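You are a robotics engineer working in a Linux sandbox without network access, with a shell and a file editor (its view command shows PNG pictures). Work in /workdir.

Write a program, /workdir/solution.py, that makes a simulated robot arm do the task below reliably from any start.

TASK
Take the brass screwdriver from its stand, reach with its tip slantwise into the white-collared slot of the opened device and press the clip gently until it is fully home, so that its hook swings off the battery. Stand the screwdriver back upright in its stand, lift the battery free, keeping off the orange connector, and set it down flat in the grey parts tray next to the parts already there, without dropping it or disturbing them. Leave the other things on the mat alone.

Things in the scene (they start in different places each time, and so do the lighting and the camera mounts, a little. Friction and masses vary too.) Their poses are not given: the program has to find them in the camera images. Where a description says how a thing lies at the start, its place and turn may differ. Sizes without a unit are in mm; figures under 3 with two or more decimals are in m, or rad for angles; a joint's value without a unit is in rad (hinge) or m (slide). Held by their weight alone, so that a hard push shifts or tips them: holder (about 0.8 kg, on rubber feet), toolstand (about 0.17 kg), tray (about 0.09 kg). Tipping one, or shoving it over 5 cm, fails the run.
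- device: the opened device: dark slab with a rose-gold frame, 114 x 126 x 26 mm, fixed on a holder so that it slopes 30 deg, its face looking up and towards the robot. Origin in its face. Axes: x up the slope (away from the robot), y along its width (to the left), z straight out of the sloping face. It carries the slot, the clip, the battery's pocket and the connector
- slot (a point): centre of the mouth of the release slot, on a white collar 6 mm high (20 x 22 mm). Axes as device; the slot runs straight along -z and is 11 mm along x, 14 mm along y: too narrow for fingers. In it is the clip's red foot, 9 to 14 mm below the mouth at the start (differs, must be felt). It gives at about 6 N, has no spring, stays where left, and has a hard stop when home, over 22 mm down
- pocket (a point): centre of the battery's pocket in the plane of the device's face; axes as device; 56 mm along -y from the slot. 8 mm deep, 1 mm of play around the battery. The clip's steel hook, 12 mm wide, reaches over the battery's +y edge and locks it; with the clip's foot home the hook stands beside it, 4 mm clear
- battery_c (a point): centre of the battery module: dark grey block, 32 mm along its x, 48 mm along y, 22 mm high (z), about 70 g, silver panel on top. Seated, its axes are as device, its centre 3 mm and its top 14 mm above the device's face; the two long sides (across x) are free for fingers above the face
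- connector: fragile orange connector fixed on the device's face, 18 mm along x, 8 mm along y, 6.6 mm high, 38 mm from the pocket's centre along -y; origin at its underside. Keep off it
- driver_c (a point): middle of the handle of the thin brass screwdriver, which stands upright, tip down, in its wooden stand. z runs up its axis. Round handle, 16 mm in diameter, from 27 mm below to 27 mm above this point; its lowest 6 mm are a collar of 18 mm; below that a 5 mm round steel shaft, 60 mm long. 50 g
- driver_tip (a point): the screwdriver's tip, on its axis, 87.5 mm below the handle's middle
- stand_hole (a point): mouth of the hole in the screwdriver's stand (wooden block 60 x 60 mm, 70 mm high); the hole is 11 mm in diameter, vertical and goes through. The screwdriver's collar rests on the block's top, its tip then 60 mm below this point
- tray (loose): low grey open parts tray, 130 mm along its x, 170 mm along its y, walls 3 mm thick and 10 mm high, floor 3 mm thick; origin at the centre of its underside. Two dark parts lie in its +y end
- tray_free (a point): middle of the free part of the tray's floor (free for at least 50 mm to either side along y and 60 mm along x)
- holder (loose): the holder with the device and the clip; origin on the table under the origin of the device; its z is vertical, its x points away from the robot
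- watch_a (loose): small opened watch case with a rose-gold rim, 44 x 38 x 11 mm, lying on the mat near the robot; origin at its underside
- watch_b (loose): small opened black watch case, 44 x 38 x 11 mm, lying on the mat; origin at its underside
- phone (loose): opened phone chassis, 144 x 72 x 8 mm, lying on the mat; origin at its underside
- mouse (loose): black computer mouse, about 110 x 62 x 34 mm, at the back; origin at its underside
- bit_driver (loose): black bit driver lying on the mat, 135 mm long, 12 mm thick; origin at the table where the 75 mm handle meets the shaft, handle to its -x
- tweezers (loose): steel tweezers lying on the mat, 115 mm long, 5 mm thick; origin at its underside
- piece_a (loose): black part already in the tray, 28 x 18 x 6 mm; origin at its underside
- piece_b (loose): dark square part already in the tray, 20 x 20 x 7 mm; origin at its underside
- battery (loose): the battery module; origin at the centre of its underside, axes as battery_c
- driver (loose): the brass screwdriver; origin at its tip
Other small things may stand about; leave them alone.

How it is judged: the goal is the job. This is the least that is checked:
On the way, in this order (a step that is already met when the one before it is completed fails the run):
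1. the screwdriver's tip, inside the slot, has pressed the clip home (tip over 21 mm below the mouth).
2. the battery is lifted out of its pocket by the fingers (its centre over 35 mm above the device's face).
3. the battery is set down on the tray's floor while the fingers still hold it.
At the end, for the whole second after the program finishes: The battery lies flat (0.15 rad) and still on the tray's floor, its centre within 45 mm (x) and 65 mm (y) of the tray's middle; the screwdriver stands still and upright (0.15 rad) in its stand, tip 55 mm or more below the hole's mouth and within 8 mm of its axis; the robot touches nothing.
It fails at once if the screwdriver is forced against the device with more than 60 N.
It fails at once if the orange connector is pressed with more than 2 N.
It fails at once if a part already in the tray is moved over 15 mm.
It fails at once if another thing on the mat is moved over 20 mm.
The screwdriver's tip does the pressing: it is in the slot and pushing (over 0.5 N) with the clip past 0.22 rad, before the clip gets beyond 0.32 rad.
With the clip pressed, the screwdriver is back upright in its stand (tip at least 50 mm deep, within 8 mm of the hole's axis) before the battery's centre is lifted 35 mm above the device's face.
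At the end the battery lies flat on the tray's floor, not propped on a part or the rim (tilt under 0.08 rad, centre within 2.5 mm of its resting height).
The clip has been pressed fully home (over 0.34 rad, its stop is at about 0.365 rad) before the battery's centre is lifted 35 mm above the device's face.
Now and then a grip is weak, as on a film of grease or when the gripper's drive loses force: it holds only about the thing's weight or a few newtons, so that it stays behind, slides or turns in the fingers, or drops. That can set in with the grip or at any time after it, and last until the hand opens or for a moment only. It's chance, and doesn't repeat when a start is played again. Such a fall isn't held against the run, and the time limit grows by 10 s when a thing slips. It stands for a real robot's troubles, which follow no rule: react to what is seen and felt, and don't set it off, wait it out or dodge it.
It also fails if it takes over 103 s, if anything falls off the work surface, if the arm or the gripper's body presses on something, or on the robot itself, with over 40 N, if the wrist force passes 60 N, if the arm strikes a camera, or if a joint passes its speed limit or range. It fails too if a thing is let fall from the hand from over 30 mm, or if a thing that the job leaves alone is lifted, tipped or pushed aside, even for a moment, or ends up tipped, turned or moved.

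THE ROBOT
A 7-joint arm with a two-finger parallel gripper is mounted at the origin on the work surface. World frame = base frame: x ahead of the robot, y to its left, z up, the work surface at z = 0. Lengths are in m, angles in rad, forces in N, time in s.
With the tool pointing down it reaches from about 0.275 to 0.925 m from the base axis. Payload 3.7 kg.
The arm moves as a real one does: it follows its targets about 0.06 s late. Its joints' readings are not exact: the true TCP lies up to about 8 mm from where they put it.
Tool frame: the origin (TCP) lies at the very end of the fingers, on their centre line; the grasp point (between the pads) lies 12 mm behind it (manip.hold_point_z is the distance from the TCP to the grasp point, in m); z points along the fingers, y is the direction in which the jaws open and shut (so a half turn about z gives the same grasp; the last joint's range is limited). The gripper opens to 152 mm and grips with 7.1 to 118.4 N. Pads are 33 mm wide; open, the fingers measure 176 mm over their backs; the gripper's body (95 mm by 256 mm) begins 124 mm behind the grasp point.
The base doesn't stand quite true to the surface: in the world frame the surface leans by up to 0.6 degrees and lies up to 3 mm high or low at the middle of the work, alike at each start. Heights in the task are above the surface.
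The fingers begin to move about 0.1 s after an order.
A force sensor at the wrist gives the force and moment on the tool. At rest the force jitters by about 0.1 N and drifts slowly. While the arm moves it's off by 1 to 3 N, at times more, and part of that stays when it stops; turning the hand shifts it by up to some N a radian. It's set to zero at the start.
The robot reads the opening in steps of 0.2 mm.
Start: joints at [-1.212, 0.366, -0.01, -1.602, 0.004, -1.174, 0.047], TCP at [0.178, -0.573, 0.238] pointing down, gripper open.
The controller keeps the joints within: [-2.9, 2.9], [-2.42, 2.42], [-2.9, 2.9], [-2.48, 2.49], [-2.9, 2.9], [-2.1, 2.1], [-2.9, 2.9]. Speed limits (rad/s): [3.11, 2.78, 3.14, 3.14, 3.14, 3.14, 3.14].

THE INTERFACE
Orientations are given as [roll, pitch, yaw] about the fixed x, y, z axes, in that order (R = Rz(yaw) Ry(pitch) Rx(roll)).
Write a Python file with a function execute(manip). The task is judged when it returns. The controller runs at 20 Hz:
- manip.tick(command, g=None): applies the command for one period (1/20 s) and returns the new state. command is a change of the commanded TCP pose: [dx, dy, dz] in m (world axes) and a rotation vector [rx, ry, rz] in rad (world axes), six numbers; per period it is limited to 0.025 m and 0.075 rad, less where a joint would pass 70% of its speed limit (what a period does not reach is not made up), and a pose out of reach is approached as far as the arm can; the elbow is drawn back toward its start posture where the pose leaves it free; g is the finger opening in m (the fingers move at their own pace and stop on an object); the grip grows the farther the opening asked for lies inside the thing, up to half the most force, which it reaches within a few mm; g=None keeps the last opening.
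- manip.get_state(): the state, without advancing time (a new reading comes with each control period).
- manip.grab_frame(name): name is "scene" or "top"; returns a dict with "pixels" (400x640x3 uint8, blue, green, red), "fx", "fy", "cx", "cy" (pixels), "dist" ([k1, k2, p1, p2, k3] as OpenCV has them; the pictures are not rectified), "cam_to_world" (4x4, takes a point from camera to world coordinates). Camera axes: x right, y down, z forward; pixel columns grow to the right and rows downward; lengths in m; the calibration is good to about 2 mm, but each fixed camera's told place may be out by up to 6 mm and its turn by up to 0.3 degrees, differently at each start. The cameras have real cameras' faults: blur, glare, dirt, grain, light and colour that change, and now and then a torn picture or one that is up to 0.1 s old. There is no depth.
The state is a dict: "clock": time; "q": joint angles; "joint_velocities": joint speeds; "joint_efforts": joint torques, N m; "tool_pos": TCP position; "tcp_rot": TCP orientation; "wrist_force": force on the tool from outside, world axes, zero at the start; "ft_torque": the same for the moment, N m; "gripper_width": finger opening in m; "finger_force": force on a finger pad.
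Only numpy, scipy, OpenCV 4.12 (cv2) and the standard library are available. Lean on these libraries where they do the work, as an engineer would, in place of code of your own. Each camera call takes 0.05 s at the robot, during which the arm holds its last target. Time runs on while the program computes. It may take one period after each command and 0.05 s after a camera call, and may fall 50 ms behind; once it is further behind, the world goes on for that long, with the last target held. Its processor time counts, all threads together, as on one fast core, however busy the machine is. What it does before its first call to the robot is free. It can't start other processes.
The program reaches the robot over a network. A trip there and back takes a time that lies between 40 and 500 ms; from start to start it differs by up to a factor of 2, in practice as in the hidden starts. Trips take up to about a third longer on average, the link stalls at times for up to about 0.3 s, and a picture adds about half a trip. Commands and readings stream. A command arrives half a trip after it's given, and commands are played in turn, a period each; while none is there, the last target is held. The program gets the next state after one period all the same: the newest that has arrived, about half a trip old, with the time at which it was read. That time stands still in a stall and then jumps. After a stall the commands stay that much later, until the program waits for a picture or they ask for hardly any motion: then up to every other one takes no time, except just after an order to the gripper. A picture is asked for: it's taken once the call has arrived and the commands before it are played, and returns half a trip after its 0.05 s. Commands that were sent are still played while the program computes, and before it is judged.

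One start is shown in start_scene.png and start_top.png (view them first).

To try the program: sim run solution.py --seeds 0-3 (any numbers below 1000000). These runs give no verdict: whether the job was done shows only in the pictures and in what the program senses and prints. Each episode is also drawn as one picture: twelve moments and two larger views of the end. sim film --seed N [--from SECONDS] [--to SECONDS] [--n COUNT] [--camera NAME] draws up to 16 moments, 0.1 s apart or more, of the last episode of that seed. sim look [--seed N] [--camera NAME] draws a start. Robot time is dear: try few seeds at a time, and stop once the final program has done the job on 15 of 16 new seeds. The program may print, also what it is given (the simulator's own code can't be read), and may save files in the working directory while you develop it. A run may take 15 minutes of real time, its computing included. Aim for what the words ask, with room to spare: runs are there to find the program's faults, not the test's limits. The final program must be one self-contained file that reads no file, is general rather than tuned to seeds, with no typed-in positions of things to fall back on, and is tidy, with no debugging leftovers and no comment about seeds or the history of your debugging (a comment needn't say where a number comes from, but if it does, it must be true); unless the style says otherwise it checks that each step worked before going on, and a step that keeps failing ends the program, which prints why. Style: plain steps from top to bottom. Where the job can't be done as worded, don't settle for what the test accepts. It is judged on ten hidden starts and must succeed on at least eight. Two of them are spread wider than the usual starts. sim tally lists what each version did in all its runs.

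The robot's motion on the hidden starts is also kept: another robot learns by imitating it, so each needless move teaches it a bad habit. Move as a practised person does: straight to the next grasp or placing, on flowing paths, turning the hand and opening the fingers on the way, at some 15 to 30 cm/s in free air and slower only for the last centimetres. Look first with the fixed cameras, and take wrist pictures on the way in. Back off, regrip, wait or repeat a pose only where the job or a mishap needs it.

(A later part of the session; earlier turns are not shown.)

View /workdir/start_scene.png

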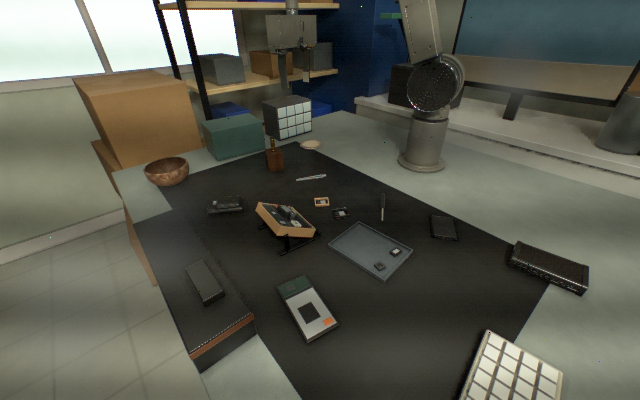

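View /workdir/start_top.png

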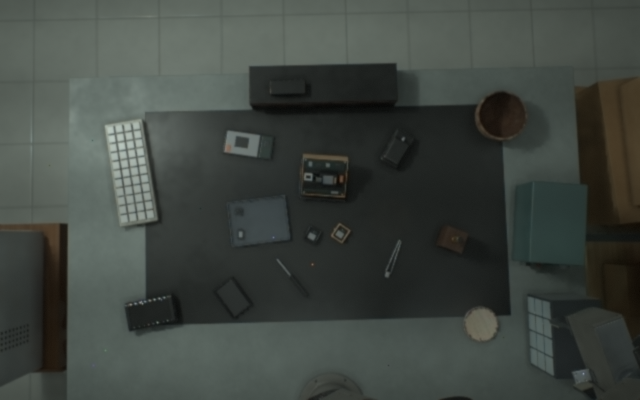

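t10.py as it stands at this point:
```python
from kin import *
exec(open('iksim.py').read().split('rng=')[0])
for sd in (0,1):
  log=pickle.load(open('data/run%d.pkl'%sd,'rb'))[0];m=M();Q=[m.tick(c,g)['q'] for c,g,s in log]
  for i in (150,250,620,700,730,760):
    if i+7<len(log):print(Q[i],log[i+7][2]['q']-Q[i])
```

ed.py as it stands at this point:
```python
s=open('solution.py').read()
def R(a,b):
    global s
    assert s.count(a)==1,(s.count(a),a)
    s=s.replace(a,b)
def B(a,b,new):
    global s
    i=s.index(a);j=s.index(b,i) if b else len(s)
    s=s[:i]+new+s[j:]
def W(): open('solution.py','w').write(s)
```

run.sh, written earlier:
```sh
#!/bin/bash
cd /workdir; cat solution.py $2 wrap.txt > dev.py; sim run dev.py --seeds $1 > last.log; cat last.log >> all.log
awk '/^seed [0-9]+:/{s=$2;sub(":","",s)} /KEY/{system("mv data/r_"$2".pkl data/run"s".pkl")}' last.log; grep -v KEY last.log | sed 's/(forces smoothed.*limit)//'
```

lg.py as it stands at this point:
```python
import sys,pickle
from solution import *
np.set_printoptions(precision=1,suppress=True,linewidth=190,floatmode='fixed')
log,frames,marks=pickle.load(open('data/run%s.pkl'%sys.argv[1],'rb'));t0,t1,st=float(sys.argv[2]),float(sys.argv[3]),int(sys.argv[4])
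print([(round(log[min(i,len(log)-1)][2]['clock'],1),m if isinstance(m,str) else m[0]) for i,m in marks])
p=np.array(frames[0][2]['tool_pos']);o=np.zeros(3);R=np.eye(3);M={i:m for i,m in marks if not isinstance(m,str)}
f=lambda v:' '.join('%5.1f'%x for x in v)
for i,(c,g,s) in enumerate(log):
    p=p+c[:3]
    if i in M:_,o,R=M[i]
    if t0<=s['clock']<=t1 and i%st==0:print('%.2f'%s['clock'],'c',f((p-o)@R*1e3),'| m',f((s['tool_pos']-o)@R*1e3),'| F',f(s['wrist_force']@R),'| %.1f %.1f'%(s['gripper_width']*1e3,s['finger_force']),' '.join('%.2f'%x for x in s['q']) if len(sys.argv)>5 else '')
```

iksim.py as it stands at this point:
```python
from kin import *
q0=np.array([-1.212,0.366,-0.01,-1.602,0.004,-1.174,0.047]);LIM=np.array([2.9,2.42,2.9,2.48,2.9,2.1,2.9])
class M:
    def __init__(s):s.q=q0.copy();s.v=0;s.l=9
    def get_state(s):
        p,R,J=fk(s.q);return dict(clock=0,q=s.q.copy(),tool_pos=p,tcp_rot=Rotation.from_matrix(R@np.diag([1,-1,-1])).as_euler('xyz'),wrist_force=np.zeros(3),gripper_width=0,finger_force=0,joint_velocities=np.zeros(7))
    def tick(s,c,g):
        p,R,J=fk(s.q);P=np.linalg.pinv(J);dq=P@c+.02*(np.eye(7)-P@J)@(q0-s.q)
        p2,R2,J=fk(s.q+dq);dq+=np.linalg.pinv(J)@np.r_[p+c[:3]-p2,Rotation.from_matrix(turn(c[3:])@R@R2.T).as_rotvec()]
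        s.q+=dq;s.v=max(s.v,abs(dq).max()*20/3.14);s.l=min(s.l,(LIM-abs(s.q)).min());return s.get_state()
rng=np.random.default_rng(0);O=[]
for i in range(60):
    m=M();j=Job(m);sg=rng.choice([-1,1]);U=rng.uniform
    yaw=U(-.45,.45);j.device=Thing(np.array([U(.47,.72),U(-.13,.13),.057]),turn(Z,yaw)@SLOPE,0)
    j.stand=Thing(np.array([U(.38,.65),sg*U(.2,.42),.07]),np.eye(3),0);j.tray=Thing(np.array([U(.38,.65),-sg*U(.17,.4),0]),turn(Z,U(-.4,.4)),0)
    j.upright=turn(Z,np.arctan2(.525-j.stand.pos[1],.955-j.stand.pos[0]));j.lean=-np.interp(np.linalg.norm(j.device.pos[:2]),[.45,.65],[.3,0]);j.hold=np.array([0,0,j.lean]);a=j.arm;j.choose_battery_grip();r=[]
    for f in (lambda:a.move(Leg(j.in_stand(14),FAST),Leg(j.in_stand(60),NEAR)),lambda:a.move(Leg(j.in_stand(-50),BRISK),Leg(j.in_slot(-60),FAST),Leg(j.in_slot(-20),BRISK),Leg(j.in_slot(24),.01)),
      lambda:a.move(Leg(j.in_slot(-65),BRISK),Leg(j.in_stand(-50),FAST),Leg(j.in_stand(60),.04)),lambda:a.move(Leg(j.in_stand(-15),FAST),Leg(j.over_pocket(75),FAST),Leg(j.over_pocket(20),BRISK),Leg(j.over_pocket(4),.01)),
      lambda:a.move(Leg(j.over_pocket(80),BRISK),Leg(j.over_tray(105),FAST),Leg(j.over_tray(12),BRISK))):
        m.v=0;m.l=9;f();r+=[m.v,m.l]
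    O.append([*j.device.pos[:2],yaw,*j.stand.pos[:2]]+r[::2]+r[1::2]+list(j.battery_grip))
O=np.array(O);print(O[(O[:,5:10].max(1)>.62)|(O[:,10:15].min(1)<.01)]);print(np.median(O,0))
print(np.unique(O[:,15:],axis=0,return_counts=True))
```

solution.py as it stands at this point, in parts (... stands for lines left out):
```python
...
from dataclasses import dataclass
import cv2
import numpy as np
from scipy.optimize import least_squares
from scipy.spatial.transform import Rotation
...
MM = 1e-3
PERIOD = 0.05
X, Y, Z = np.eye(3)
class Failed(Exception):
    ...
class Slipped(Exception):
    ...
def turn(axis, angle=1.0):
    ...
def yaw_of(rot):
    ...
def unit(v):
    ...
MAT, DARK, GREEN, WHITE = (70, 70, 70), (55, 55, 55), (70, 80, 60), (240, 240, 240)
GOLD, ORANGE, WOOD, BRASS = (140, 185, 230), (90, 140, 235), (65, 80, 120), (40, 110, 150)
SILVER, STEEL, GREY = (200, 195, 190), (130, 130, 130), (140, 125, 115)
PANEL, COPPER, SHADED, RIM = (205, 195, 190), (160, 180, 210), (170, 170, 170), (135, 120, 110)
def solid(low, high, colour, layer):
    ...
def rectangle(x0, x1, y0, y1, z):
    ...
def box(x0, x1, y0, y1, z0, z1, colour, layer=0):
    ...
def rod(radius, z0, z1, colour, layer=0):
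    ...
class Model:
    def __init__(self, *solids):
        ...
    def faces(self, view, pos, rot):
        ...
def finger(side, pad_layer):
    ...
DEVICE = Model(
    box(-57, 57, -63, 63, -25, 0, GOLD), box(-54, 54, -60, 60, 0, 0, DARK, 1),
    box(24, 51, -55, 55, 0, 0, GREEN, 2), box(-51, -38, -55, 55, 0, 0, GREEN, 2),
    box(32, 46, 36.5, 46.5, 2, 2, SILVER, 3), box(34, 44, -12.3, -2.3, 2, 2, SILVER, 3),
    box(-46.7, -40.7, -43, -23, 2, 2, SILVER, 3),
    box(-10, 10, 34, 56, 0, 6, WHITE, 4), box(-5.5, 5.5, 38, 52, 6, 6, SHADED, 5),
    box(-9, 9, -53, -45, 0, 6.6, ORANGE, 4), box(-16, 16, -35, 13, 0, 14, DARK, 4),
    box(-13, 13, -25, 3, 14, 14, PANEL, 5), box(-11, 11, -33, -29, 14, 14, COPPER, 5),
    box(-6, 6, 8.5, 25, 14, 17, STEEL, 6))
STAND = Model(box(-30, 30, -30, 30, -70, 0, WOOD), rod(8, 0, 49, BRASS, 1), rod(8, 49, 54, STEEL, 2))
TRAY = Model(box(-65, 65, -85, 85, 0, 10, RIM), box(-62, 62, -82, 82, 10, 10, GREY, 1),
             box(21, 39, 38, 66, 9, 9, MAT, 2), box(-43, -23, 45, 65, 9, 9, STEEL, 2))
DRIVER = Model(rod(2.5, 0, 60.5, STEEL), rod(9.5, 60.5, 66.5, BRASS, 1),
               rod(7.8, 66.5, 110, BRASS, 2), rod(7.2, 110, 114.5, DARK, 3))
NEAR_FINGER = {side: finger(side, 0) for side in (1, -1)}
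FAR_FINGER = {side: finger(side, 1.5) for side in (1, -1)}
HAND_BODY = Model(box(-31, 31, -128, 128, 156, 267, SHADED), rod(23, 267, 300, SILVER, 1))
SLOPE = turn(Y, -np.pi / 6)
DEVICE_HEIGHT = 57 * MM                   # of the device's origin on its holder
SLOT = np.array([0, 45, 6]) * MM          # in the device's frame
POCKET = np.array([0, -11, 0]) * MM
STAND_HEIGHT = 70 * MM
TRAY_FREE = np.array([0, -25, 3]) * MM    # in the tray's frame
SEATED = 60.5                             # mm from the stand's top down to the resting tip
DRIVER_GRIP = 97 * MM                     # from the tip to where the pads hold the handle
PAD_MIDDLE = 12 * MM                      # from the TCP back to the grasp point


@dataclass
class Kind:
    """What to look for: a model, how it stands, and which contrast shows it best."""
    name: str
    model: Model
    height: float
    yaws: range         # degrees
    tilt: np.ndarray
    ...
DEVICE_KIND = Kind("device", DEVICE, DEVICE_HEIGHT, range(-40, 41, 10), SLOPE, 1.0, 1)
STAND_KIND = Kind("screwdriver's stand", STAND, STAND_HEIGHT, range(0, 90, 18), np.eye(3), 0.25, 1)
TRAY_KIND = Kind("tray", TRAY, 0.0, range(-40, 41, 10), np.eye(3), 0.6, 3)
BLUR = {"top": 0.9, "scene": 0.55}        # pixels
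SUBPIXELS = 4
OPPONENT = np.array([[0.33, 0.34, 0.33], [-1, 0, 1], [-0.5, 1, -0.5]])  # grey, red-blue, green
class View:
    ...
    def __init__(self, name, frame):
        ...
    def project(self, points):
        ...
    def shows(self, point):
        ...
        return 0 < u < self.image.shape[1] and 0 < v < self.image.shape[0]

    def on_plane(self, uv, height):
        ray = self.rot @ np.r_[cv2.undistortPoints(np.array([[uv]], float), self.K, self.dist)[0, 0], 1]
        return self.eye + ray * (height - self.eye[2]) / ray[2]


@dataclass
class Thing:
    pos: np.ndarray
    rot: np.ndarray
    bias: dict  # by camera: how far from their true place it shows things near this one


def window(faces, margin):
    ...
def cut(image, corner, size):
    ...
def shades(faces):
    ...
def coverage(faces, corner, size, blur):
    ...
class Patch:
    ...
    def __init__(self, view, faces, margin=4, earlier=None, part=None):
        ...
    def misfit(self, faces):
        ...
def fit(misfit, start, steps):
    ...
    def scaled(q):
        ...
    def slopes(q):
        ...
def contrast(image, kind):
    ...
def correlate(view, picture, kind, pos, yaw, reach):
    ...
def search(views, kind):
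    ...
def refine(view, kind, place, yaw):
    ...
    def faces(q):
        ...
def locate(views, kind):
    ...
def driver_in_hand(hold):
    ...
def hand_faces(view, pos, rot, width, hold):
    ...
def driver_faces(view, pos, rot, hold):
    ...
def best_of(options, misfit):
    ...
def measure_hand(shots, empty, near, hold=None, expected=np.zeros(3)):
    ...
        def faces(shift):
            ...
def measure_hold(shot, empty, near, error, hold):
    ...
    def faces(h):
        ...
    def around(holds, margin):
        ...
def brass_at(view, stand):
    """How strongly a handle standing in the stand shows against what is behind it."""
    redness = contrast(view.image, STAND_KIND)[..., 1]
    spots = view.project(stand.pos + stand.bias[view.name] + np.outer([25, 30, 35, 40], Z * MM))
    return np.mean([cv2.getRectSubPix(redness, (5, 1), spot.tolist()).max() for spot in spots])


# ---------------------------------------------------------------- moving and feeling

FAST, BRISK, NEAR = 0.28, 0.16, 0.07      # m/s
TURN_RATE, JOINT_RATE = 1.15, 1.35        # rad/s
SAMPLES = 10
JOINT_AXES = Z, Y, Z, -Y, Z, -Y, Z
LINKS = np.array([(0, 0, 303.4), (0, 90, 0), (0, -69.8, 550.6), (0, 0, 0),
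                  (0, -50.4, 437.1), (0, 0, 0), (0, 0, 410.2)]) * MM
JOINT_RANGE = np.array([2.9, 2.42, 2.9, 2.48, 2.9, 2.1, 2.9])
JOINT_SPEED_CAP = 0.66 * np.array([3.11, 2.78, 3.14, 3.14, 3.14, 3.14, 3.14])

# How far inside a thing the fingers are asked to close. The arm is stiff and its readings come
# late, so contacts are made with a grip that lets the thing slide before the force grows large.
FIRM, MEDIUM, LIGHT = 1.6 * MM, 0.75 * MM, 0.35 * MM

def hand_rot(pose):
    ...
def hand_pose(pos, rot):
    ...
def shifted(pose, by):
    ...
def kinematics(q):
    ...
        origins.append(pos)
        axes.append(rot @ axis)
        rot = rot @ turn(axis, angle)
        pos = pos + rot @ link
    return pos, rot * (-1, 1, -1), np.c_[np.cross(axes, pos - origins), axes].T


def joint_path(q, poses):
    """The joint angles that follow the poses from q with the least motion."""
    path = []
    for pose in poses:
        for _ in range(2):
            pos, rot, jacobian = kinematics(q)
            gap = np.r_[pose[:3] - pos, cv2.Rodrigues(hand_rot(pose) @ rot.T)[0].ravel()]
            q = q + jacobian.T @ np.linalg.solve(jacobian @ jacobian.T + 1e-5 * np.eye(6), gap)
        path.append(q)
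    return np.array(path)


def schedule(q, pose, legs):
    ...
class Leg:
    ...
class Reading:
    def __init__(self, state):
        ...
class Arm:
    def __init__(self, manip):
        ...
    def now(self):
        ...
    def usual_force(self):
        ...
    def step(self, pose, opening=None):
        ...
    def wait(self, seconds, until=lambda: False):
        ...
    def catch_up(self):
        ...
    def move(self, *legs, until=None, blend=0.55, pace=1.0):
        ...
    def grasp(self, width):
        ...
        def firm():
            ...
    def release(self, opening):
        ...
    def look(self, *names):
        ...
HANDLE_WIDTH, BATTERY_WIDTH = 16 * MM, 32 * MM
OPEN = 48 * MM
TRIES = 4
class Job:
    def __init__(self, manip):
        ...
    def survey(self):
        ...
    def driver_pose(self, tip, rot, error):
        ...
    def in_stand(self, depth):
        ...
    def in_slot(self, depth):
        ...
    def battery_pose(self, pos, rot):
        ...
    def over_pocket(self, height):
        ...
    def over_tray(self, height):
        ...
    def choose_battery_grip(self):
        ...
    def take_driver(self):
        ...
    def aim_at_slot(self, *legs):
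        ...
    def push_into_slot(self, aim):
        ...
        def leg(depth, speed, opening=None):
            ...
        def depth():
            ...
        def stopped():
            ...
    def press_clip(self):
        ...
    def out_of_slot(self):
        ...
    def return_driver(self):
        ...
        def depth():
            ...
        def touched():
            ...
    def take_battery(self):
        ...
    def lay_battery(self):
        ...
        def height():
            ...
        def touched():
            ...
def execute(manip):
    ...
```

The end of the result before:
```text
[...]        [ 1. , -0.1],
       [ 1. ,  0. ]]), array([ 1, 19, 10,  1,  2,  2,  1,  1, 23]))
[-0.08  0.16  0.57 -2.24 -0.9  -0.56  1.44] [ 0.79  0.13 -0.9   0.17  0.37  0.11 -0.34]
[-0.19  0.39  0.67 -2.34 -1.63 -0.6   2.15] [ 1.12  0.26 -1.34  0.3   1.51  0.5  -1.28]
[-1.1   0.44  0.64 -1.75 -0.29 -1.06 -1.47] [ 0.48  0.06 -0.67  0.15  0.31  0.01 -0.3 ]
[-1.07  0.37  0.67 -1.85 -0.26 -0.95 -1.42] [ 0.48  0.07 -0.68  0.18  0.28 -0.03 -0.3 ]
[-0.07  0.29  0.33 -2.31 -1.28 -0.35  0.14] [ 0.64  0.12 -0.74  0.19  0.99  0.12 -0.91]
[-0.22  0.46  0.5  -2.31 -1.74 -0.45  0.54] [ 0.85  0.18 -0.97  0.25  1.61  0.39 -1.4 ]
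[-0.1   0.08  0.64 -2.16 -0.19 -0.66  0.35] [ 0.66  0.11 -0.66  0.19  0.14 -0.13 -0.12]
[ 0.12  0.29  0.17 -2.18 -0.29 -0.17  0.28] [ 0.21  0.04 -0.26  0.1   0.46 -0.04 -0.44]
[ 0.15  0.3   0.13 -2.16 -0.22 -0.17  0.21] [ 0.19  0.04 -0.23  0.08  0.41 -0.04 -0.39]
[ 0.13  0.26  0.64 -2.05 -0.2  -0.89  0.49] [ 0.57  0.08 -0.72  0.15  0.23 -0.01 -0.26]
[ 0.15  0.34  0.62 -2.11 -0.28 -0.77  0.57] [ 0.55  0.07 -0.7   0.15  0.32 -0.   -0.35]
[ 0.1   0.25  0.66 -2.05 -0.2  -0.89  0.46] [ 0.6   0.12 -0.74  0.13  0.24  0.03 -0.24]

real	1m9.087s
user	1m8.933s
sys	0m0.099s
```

```bash
cd /workdir; export OPENBLAS_NUM_THREADS=1; cat > t10.py <<'E'
import pickle
from solution import *
np.set_printoptions(precision=2,suppress=True,linewidth=190)
q0=np.array([-1.212,0.366,-0.01,-1.602,0.004,-1.174,0.047])
L=[pickle.load(open('data/run%d.pkl'%sd,'rb'))[0] for sd in(0,1,3)]
def run(w,log):
    q=q0.copy();p,R,_=kinematics(q);Q=[]
    for c,g,s in log:
        p=p+c[:3];R=turn(c[3:])@R
        for k in range(2):
            a,B,J=kinematics(q);P=J.T@np.linalg.inv(J@J.T);q=q+P@np.r_[p-a,cv2.Rodrigues(R@B.T)[0].ravel()]+(k==0)*(np.eye(7)-P@J)@(w*(q0-q))
        Q.append(q)
    return np.sqrt(np.mean((np.array(Q)[:-6]-[s['q'] for _,_,s in log[6:]])**2))
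for w in([0,0,1,0,0,0,0],[0,1,1,1,0,0,0],[0,1,1,1,1,1,0],[0,0,1,0,1,0,0]):
  for g in(.01,.025,.05,.1):print(w,g,np.array([run(g*np.array(w),l) for l in L]))
E
python3 t10.py
```

```text
[0, 0, 1, 0, 0, 0, 0] 0.01 [0.55 0.22 0.11]
[0, 0, 1, 0, 0, 0, 0] 0.025 [0.5  0.11 0.07]
[0, 0, 1, 0, 0, 0, 0] 0.05 [0.49 0.08 0.07]
[0, 0, 1, 0, 0, 0, 0] 0.1 [0.54 0.08 0.08]
[0, 1, 1, 1, 0, 0, 0] 0.01 [0.52 0.15 0.08]
[0, 1, 1, 1, 0, 0, 0] 0.025 [0.42 0.04 0.04]
[0, 1, 1, 1, 0, 0, 0] 0.05 [0.4  0.05 0.05]
[0, 1, 1, 1, 0, 0, 0] 0.1 [0.49 0.08 0.07]
[0, 1, 1, 1, 1, 1, 0] 0.01 [0.25 0.11 0.09]
[0, 1, 1, 1, 1, 1, 0] 0.025 [0.03 0.03 0.07]
[0, 1, 1, 1, 1, 1, 0] 0.05 [0.04 0.04 0.07]
[0, 1, 1, 1, 1, 1, 0] 0.1 [0.06 0.06 0.08]
[0, 0, 1, 0, 1, 0, 0] 0.01 [0.25 0.16 0.15]
[0, 0, 1, 0, 1, 0, 0] 0.025 [0.06 0.1  0.14]
[0, 0, 1, 0, 1, 0, 0] 0.05 [0.05 0.08 0.14]
[0, 0, 1, 0, 1, 0, 0] 0.1 [0.06 0.09 0.14]
```

```bash
cd /workdir; export OPENBLAS_NUM_THREADS=1; python3 - <<'E'
from ed import *
B("def joint_path","@dataclass\nclass Leg",'''def joint_path(q, poses, seconds):
    """The joint angles with which the controller will follow the poses from q."""
    path = []
    for pose, duration in zip(poses, seconds):
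        for pull in min(duration, 0.5) * POSTURE_PULL, 0:
            pos, rot, jacobian = kinematics(q)
            drift = pull * (POSTURE - q)
            gap = np.r_[pose[:3] - pos, cv2.Rodrigues(hand_rot(pose) @ rot.T)[0].ravel()] - jacobian @ drift
            q = q + drift + jacobian.T @ np.linalg.solve(jacobian @ jacobian.T + 1e-5 * np.eye(6), gap)
        path.append(q)
    return np.array(path)


def schedule(q, pose, legs):
    """Poses along the legs, SAMPLES to a leg, with their times and joint angles."""
    ends = [pose] + [leg.pose for leg in legs]
    poses = np.vstack([pose] + [np.linspace(a, b, SAMPLES + 1)[1:] for a, b in zip(ends, ends[1:])])
    changes, speeds = np.diff(poses, axis=0), np.repeat([leg.speed for leg in legs], SAMPLES)
    seconds = np.maximum(np.linalg.norm(changes[:, :3], axis=1) / speeds,
                         np.linalg.norm(changes[:, 3:], axis=1) / TURN_RATE)
    joints = joint_path(q, poses, np.r_[0, seconds])
    seconds = np.maximum(seconds, np.abs(np.diff(joints, axis=0)).max(1) / JOINT_RATE)
    return poses, np.r_[0, np.cumsum(seconds)], joints


''')
R("JOINT_RANGE = np","POSTURE = np.array([-1.212, 0.366, -0.01, -1.602, 0.004, -1.174, 0.047])\nPOSTURE_PULL = 0.6 * np.array([0, 1, 1, 1, 1, 1, 0])  # 1/s\nJOINT_RANGE = np")
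W()
E
./run.sh 1-4; cat > post.py <<'E'
import sys,pickle
from solution import *
np.set_printoptions(precision=1,suppress=True,linewidth=190)
T=[]
for sd in sys.argv[1:]:
    log,frames,marks=pickle.load(open('data/run%s.pkl'%sd,'rb'))
    V=[View(n,f) for n,f,s,i in frames];o=[]
    if V[-2].name=='top':
      for k in(DEVICE_KIND,STAND_KIND,TRAY_KIND):
        a,b=locate(V[:2],k),locate(V[-2:],k);o.append(b and (b.pos-a.pos)[:2]*1e3)
    F=np.array([s['wrist_force'] for _,_,s in log]);I=[i for i,m in marks]+[len(log)]
    print(sd,*o,[(m[0],int(np.linalg.norm(F[i:j+1]-F[min(i,len(F)-1)],axis=1).max(initial=0))) for (i,m),j in zip(marks,I[1:])])
E
python3 post.py 1 2 3 4
```

```text
seed 1: stopped at 1.07 s: the program stopped with an error, or used up its computing time (1.07 s)
  peaks : {'wrist_N': 0.04, 'joint_speed': 0.0}
  printed:
    Traceback (most recent call last):
      File "/workdir/dev.py", line 811, in execute
        try: _execute(r)
             ~~~~~~~~^^^
      File "/workdir/dev.py", line 788, in execute
        job.survey()
        ~~~~~~~~~~^^
      File "/workdir/dev.py", line 613, in survey
        self.choose_battery_grip()
        ~~~~~~~~~~~~~~~~~~~~~~~~^^
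      File "/workdir/dev.py", line 645, in choose_battery_grip
        q = joint_path(self.arm.now.q, np.linspace(self.arm.pose, self.in_stand(0), SAMPLES))[-1]
            ~~~~~~~~~~^^^^^^^^^^^^^^^^^^^^^^^^^^^^^^^^^^^^^^^^^^^^^^^^^^^^^^^^^^^^^^^^^^^^^^^
    TypeError: joint_path() missing 1 required positional argument: 'seconds'
seed 2: stopped at 1.02 s: the program stopped with an error, or used up its computing time (1.02 s)
  peaks : {'wrist_N': 0.04, 'joint_speed': 0.0}
  printed:
    Traceback (most recent call last):
      File "/workdir/dev.py", line 811, in execute
        try: _execute(r)
             ~~~~~~~~^^^
      File "/workdir/dev.py", line 788, in execute
        job.survey()
        ~~~~~~~~~~^^
      File "/workdir/dev.py", line 613, in survey
        self.choose_battery_grip()
        ~~~~~~~~~~~~~~~~~~~~~~~~^^
      File "/workdir/dev.py", line 645, in choose_battery_grip
        q = joint_path(self.arm.now.q, np.linspace(self.arm.pose, self.in_stand(0), SAMPLES))[-1]
            ~~~~~~~~~~^^^^^^^^^^^^^^^^^^^^^^^^^^^^^^^^^^^^^^^^^^^^^^^^^^^^^^^^^^^^^^^^^^^^^^^
    TypeError: joint_path() missing 1 required positional argument: 'seconds'
seed 3: stopped at 0.83 s: the program stopped with an error, or used up its computing time (0.83 s)
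  peaks : {'wrist_N': 0.04, 'joint_speed': 0.0}
  printed:
    Traceback (most recent call last):
      File "/workdir/dev.py", line 811, in execute
        try: _execute(r)
             ~~~~~~~~^^^
      File "/workdir/dev.py", line 788, in execute
        job.survey()
        ~~~~~~~~~~^^
      File "/workdir/dev.py", line 613, in survey
        self.choose_battery_grip()
        ~~~~~~~~~~~~~~~~~~~~~~~~^^
      File "/workdir/dev.py", line 645, in choose_battery_grip
        q = joint_path(self.arm.now.q, np.linspace(self.arm.pose, self.in_stand(0), SAMPLES))[-1]
            ~~~~~~~~~~^^^^^^^^^^^^^^^^^^^^^^^^^^^^^^^^^^^^^^^^^^^^^^^^^^^^^^^^^^^^^^^^^^^^^^^
    TypeError: joint_path() missing 1 required positional argument: 'seconds'
seed 4: stopped at 1.19 s: the program stopped with an error, or used up its computing time (1.19 s)
  peaks : {'wrist_N': 0.04, 'joint_speed': 0.0}
  printed:
    Traceback (most recent call last):
      File "/workdir/dev.py", line 811, in execute
        try: _execute(r)
             ~~~~~~~~^^^
      File "/workdir/dev.py", line 788, in execute
        job.survey()
        ~~~~~~~~~~^^
      File "/workdir/dev.py", line 613, in survey
        self.choose_battery_grip()
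        ~~~~~~~~~~~~~~~~~~~~~~~~^^
      File "/workdir/dev.py", line 645, in choose_battery_grip
        q = joint_path(self.arm.now.q, np.linspace(self.arm.pose, self.in_stand(0), SAMPLES))[-1]
            ~~~~~~~~~~^^^^^^^^^^^^^^^^^^^^^^^^^^^^^^^^^^^^^^^^^^^^^^^^^^^^^^^^^^^^^^^^^^^^^^^
    TypeError: joint_path() missing 1 required positional argument: 'seconds'
4 run
1 [0. 0.] [0. 0.] [0. 0.] []
2 [0. 0.] [0. 0.] [0. 0.] []
3 [0. 0.] [0. 0.] [0. 0.] []
4 [0. 0.] [0. 0.] [0. 0.] []
```

```bash
cd /workdir; export OPENBLAS_NUM_THREADS=1; python3 - <<'E'
from ed import *
R("joint_path(self.arm.now.q, np.linspace(self.arm.pose, self.in_stand(0), SAMPLES))[-1]","schedule(self.arm.now.q, self.arm.pose, [Leg(self.in_stand(0), NEAR)])[2][-1]")
W()
E
sed -i 's/+.02\*(np.eye(7)-P@J)@(q0-s.q)/+.05*(np.eye(7)-P@J)@(POSTURE_PULL*(q0-s.q))/' iksim.py; python3 iksim.py && ./run.sh 1-4 && python3 post.py 1 2 3 4
```

```text
[]
[ 0.61 -0.01  0.16  0.53  0.26  0.19  0.38  0.39  0.4   0.39  0.39  0.26  0.28  0.2   0.2   1.    0.  ]
(array([[-1. , -0.1],
       [-1. ,  0. ],
       [-1. ,  0.1],
       [-1. ,  0.2],
       [ 1. ,  0. ]]), array([ 2, 25,  1,  1, 31]))
seed 1: ran (27.14 s, 3.26 s of it while the program computed)
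  peaks : {'wrist_N': 13.23, 'joint_speed': 0.3}
  printed:
    DBG [0.684 0.109 0.057] (1, 0)
    DBG es [ 0.316  6.745 -1.539] brass 2.9217443 2.954255
    DBG ed [ 2.687 10.039  0.537] hold [ 1.404 -1.874 -6.352] lean -0.0
    DBG stop 28.63548402878962 giving 5.868055051709216 54
    DBG back [-0.545  0.427  0.329] [0. 0. 0.] -0.45147252
    DBG seat 2.9875094868865024 5.543850213289261
    Stopped: blocked
seed 2: ran (42.03 s, 1.77 s of it while the program computed)
  peaks : {'wrist_N': 27.62, 'joint_speed': 0.52}
  printed:
    DBG [ 0.534 -0.042  0.057] (1, 0)
    DBG es [ 4.273  3.241 -4.512] brass 3.5185683 3.5409815
    DBG ed [ 5.709  8.55  -0.897] hold [-5.343 -3.155  7.638] lean -0.17111029956876883
    DBG stop 28.408437224137927 giving 5.667327108080953 58
    DBG back [-0.202 -0.307  0.205] [0.91  0.454 1.227] 0.6483982
    DBG seat 62.58582943920335 5.859280899167061
    DBG floor 13.014147976447665 11.748412549495697 34.225
seed 3: ran (41.78 s, 1.97 s of it while the program computed)
  peaks : {'wrist_N': 22.24, 'joint_speed': 0.42}
  printed:
    DBG [ 0.514 -0.076  0.057] (-1, 0)
    DBG es [ 1.361 -1.005  0.244] brass 3.3058004 3.3377607
    DBG ed [ 1.666  1.553 -0.198] hold [-2.402  0.167 -5.913] lean -0.19580467735181012
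    DBG stop 26.82114913461304 giving 6.1086494350532865 50
    DBG back [-0.909 -0.146  0.768] [ 5.019  1.293 -1.59 ] -1.2244481
    DBG seat 59.44891500523469 5.847086012363434
    DBG floor 13.598779433950154 10.521025657653809 33.75
seed 4: ran (42.63 s, 3.03 s of it while the program computed)
  peaks : {'wrist_N': 36.4, 'joint_speed': 0.43}
  printed:
    DBG [0.638 0.074 0.057] (1, 0)
    DBG es [-5.516  2.579  1.778] brass 2.4772182 2.3474026
    DBG ed [-0.809  3.593  4.906] hold [-3.888 -1.949  7.264] lean -0.011659292869670157
    DBG stop 26.398642204055577 giving 5.667880261343443 48
    DBG back [-1.19   0.351  0.557] [-1.412  1.535 -3.821] 0.16429734
    DBG seat 62.674257088393915 5.598590075969696
    DBG floor 17.636223395109003 11.792876422405243 35.275
seed 1 drawn, picture: /workdir/pics/film_25_1.png
seed 2 drawn, picture: /workdir/pics/film_25_2.png
seed 3 drawn, picture: /workdir/pics/film_25_3.png
seed 4 drawn, picture: /workdir/pics/film_25_4.png
4 run
1 [('grasp', 5), ('press', 13), ('seat', 9)]
2 [ 1.2 -0.5] [ 0.9 -0.4] [-0.7 -1.1] [('grasp', 5), ('press', 20), ('seat', 16), ('batt', 29)]
3 [ 0.2 -0.7] [ 1.4 -0.5] [-0.2 -0.3] [('grasp', 4), ('press', 18), ('seat', 12), ('batt', 22)]
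4 [-3.7 -1.8] [1.  1.6] [0.1 0. ] [('grasp', 5), ('press', 18), ('seat', 11), ('batt', 36)]
```

```bash
cd /workdir; export OPENBLAS_NUM_THREADS=1; python3 lg.py 1 7.2 9.8 4; python3 lg.py 1 16 22 6;python3 lg.py 1 24 27 3; python3 lg.py 4 28.5 36.5 4
```

View /workdir/pics/film_25_4.png

```text
[(7.2, 'grasp'), (13.9, 'press'), (24.0, 'seat')]
7.32 c   2.5   5.5  43.2 | m   2.5   6.0  45.1 | F   1.2   2.7   0.2 | 48.0 0.0 
7.53 c   0.7   1.4  33.5 | m   3.0   6.3  45.6 | F   1.3   3.0  -0.1 | 48.0 0.0 
7.71 c  -0.0  -0.0  19.9 | m   2.3   6.6  44.9 | F   2.4   3.4   0.8 | 48.0 0.0 
7.92 c  -0.0  -0.0   6.4 | m   5.4   2.0  38.1 | F   1.5   2.7   1.5 | 48.0 0.0 
8.12 c  -0.0  -0.0   0.2 | m   1.6  -0.3  21.9 | F   2.1   2.5   0.0 | 48.0 0.0 
8.31 c  -0.0  -0.0   0.0 | m   0.3  -0.1   8.4 | F   1.2   3.7   0.1 | 48.0 0.0 
8.53 c  -0.0  -0.0   0.0 | m  -0.7  -0.5   0.3 | F   1.7   3.1  -0.3 | 48.0 0.0 
8.72 c  -0.0  -0.0   0.0 | m  -3.5  -1.4  -0.6 | F   1.7   2.9  -0.1 | 48.0 0.0 
8.88 c  -0.0  -0.0   0.0 | m  -4.2  -1.7  -0.9 | F   1.3   2.7   0.0 | 45.4 0.0 
9.11 c  -0.0  -0.0   0.0 | m  -1.1  -0.8   0.3 | F   1.5   2.4  -0.0 | 18.0 0.0 
9.31 c  -0.0  -0.0   0.1 | m  -0.3  -0.5   0.5 | F   1.7   3.1  -0.5 | 15.2 35.3 
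9.53 c  -0.0  -0.0   7.0 | m   0.1  -0.5   0.7 | F   1.4   2.7  -0.5 | 15.2 35.4 
9.70 c  -0.0  -0.0  32.1 | m   0.2  -0.4   0.7 | F   1.7   2.9  -0.2 | 15.2 35.4 
[(7.2, 'grasp'), (13.9, 'press'), (24.0, 'seat')]
16.12 c   0.0  -0.0  -7.4 | m   0.2  -1.3  -1.6 | F  -0.0   2.5   0.2 | 15.6 14.3 
16.43 c   0.0  -0.0 -10.7 | m   0.2  -1.3  -4.9 | F   0.5   2.3   0.1 | 15.6 14.3 
16.68 c   0.0  -0.0 -14.0 | m   0.2  -1.1  -7.7 | F   0.6   2.9   0.6 | 15.6 14.3 
17.05 c   0.0  -0.0 -17.3 | m   0.4   0.8 -11.9 | F   0.5   2.7   0.3 | 15.6 14.3 
17.32 c   0.0  -0.0 -20.2 | m   0.4   1.8 -15.0 | F   0.0   2.6  -0.3 | 15.6 14.3 
17.64 c   0.0  -0.0 -21.4 | m   0.6   1.3 -18.3 | F   0.1   4.8   5.9 | 15.6 14.2 
17.96 c   0.0  -0.0 -22.6 | m   0.4  -0.1 -20.3 | F   0.4   5.4   5.8 | 15.6 14.3 
18.25 c   0.0  -0.0 -23.8 | m   0.3  -0.4 -21.4 | F   0.9   4.9   6.4 | 15.6 14.3 
18.54 c   0.0  -0.0 -25.0 | m   0.3  -0.6 -22.6 | F   0.5   5.1   6.5 | 15.6 14.3 
18.85 c   0.0  -0.0 -26.2 | m   0.3  -0.5 -23.8 | F   1.1   5.0   6.0 | 15.6 14.3 
19.15 c   0.0  -0.0 -27.4 | m   0.3  -0.4 -25.1 | F   0.2   4.4   5.7 | 15.6 14.3 
19.45 c   0.0  -0.0 -28.6 | m   0.3  -0.5 -26.2 | F   0.6   4.3   6.0 | 15.6 14.3 
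19.66 c   0.0  -0.0 -29.8 | m   0.3  -0.5 -27.1 | F   0.2   4.8   6.3 | 15.6 14.3 
19.96 c   0.0  -0.0 -31.0 | m   0.3  -0.5 -28.3 | F   0.3   5.0   7.7 | 15.6 14.3 
20.34 c   0.0  -0.0 -28.1 | m   0.7  -0.7 -29.5 | F   0.5   5.1  12.1 | 15.6 14.7 
20.65 c   0.0  -0.0 -10.2 | m   0.8  -0.6 -30.4 | F   0.9   5.8  10.8 | 15.2 34.9 
20.92 c   0.0  -0.0  16.8 | m   0.2  -0.9 -27.4 | F  -0.9   2.5  -1.1 | 15.2 35.2 
21.23 c  -4.1   8.9  59.6 | m   5.2  -1.8   0.3 | F  -0.4   2.5  -0.6 | 15.2 35.3 
21.48 c -31.8  68.3  89.6 | m   1.1  -0.2  30.5 | F  -0.2   2.5  -1.4 | 15.2 35.3 
21.83 c -65.5 140.7 115.7 | m -22.2  29.3  77.2 | F   1.6   0.9   1.3 | 15.2 35.3 
[(7.2, 'grasp'), (13.9, 'press'), (24.0, 'seat')]
24.10 c  -0.0  -0.0  15.4 | m  -0.2  -0.5  16.4 | F   1.5   2.6  -0.2 | 15.2 35.3 
24.24 c  -0.0  -0.0  12.7 | m  -0.2  -0.5  16.4 | F   1.6   2.6  -0.4 | 15.2 35.3 
24.36 c  -0.0  -0.0   9.4 | m  -0.2  -0.5  16.4 | F   1.8   2.6  -0.5 | 15.2 35.3 
24.55 c  -0.0  -0.0   6.1 | m   0.5  -0.3  16.2 | F   2.2   2.8  -0.5 | 15.7 5.6 
24.69 c  -0.0  -0.0   2.8 | m  -0.2  -0.3  13.4 | F   1.7   3.3  -0.7 | 15.7 5.5 
24.80 c  -0.0  -0.0  -0.5 | m  -0.3  -0.1  10.7 | F   1.8   2.9  -0.8 | 15.7 5.5 
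25.02 c  -0.0  -0.0  -3.8 | m  -0.1  -0.0   6.1 | F   1.7   2.3  -0.3 | 15.7 5.5 
25.16 c  -0.0  -0.0  -7.1 | m  -0.1   0.0   3.1 | F   2.1   2.8  -0.3 | 15.7 5.5 
25.31 c  -0.0  -0.0 -12.3 | m  -0.2   0.8  -0.2 | F   1.8   2.5  -0.2 | 15.7 5.5 
25.45 c  -0.0  -0.0 -21.8 | m   0.2   1.2  -3.0 | F   1.6   2.8   9.8 | 15.7 5.5 
[(7.7, 'grasp'), (14.1, 'press'), (23.5, 'seat'), (29.9, 'batt')]
28.58 c -32.0 -253.5 -36.1 | m -16.9 -136.2 -13.6 | F   0.7  -1.9  -1.1 | 48.0 0.0 
28.78 c -31.5 -290.2 -52.3 | m -23.0 -184.0 -22.3 | F   0.7   1.5  -0.2 | 48.0 0.0 
28.97 c -21.9 -303.5 -75.6 | m -25.7 -234.0 -26.1 | F   0.8  -0.0   1.4 | 48.0 0.0 
29.18 c -15.8 -308.1 -89.1 | m -29.7 -284.4 -38.8 | F   2.3  -0.3   2.4 | 48.0 0.0 
29.38 c -13.2 -310.1 -94.7 | m -25.9 -303.6 -65.5 | F   2.2  -0.8   0.8 | 48.0 0.0 
29.58 c -11.4 -311.4 -98.6 | m -20.8 -305.3 -85.9 | F   2.0   0.2  -0.5 | 48.0 0.0 
29.77 c -10.9 -311.8 -99.6 | m -15.6 -309.5 -90.4 | F   2.7  -0.5   1.3 | 48.0 0.0 
29.92 c  -0.0  -0.0   4.0 | m   1.7  -2.7   9.8 | F   2.1   1.3  -0.4 | 48.0 0.0 
30.16 c  -0.0  -0.0   4.0 | m   0.8  -0.8   4.8 | F   1.9   1.7  -0.2 | 48.0 0.0 
30.28 c  -0.0  -0.0   4.0 | m   1.4   0.5   4.5 | F   2.0   2.0  -0.4 | 48.0 0.0 
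30.55 c  -0.0  -0.0   4.0 | m   0.7   0.1   4.1 | F   1.8   1.1   1.1 | 35.4 2.1 
30.75 c  -0.0  -0.0   4.0 | m   2.4   0.3   4.0 | F   8.0   1.5  11.3 | 31.7 53.0 
30.98 c  -0.0  -0.0   4.4 | m   2.4   0.3   3.9 | F   6.8   2.5  22.2 | 31.7 53.2 
31.16 c  -0.0  -0.0   8.5 | m   2.4   0.3   3.9 | F   6.5   2.9  29.4 | 31.7 53.2 
31.39 c  -0.0  -0.0  21.3 | m   2.4   0.3   3.9 | F   5.3   4.9  35.4 | 31.7 53.2 
31.58 c  -0.0  -0.6  47.7 | m   2.4  -0.4   4.0 | F  10.7   3.6   1.8 | 31.7 53.3 
31.70 c  -0.7 -17.3  69.9 | m  -0.7  -1.8   6.4 | F   3.5   1.3  -2.1 | 31.7 53.0 
31.98 c  -2.6 -63.0  74.3 | m   3.3   1.1  37.1 | F   2.1   1.4  -2.1 | 31.7 53.0 
32.11 c  -4.7 -115.3  73.7 | m   2.3  -1.7  58.1 | F   1.3   1.7  -0.7 | 31.7 53.0 
32.37 c  -6.9 -169.0  73.1 | m   0.1 -40.7  77.8 | F   3.3   2.0  -0.1 | 31.7 53.0 
32.53 c  -9.2 -224.7  72.5 | m  -0.8 -84.9  77.9 | F  -0.7   0.5  -1.1 | 31.6 53.1 
32.77 c -11.5 -280.7  71.9 | m -10.4 -151.4  76.8 | F   1.3   2.7   0.3 | 31.6 53.2 
32.97 c -13.7 -336.6  71.3 | m -13.7 -203.7  76.3 | F  -0.7  -0.3  -0.4 | 31.6 53.2 
33.15 c -16.0 -392.6  70.7 | m -11.3 -254.2  79.2 | F   2.0   2.1  -1.7 | 31.6 53.3 
33.35 c -18.9 -446.2  68.9 | m -13.2 -309.5  78.9 | F   2.2   2.0  -1.5 | 31.6 53.4 
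33.59 c -27.5 -476.4  55.8 | m -15.3 -374.3  77.8 | F  -0.5   1.3  -1.3 | 31.6 53.4 
33.76 c -42.5 -480.1  30.1 | m -16.5 -419.7  76.9 | F   3.1   3.3  -1.0 | 31.6 53.5 
33.84 c -55.0 -480.1   8.4 | m -17.4 -441.1  75.5 | F   3.2   3.0  -2.5 | 31.6 53.5 
34.12 c -60.3 -480.1  -0.7 | m -32.8 -476.9  50.0 | F   0.4   2.3  -2.3 | 31.6 53.6 
34.38 c -62.3 -480.1  -4.2 | m -40.5 -480.8  25.5 | F   2.2   0.5  -0.7 | 31.9 11.7 
34.57 c -63.2 -480.1  -5.9 | m -56.4 -480.2   6.0 | F   1.3   1.7  -2.1 | 31.9 11.8 
34.78 c -64.0 -480.1  -7.3 | m -60.5 -480.8  -1.6 | F   1.2   2.7  -2.3 | 31.9 11.8 
34.92 c -64.8 -480.1  -8.7 | m -61.2 -481.0  -3.3 | F   1.6   1.7  -2.1 | 31.9 11.8 
35.17 c -65.6 -480.1 -10.1 | m -62.7 -480.9  -5.5 | F   1.8   2.0  -1.7 | 31.9 11.8 
35.36 c -65.0 -480.1  -9.0 | m -63.0 -481.0  -6.4 | F   8.6   2.7  12.5 | 31.9 12.2 
35.48 c -65.0 -480.1  -9.0 | m -63.1 -481.1  -6.6 | F  11.0   3.8  20.4 | 31.9 12.2 
35.77 c -64.2 -480.1  -7.6 | m -63.7 -481.3  -8.2 | F  10.6   3.5  23.4 | 31.9 13.0 
35.93 c -56.2 -480.1   6.2 | m -64.0 -481.2  -8.6 | F   3.5   1.2  -0.0 | 38.2 0.0 
36.18 c -41.2 -480.1  32.3 | m -64.8 -480.9  -8.6 | F   2.2   2.3  -1.1 | 47.9 0.0 
36.38 c -29.8 -480.1  52.1 | m -65.1 -480.7  -8.3 | F   3.4   1.2  -2.1 | 48.0 0.0
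```

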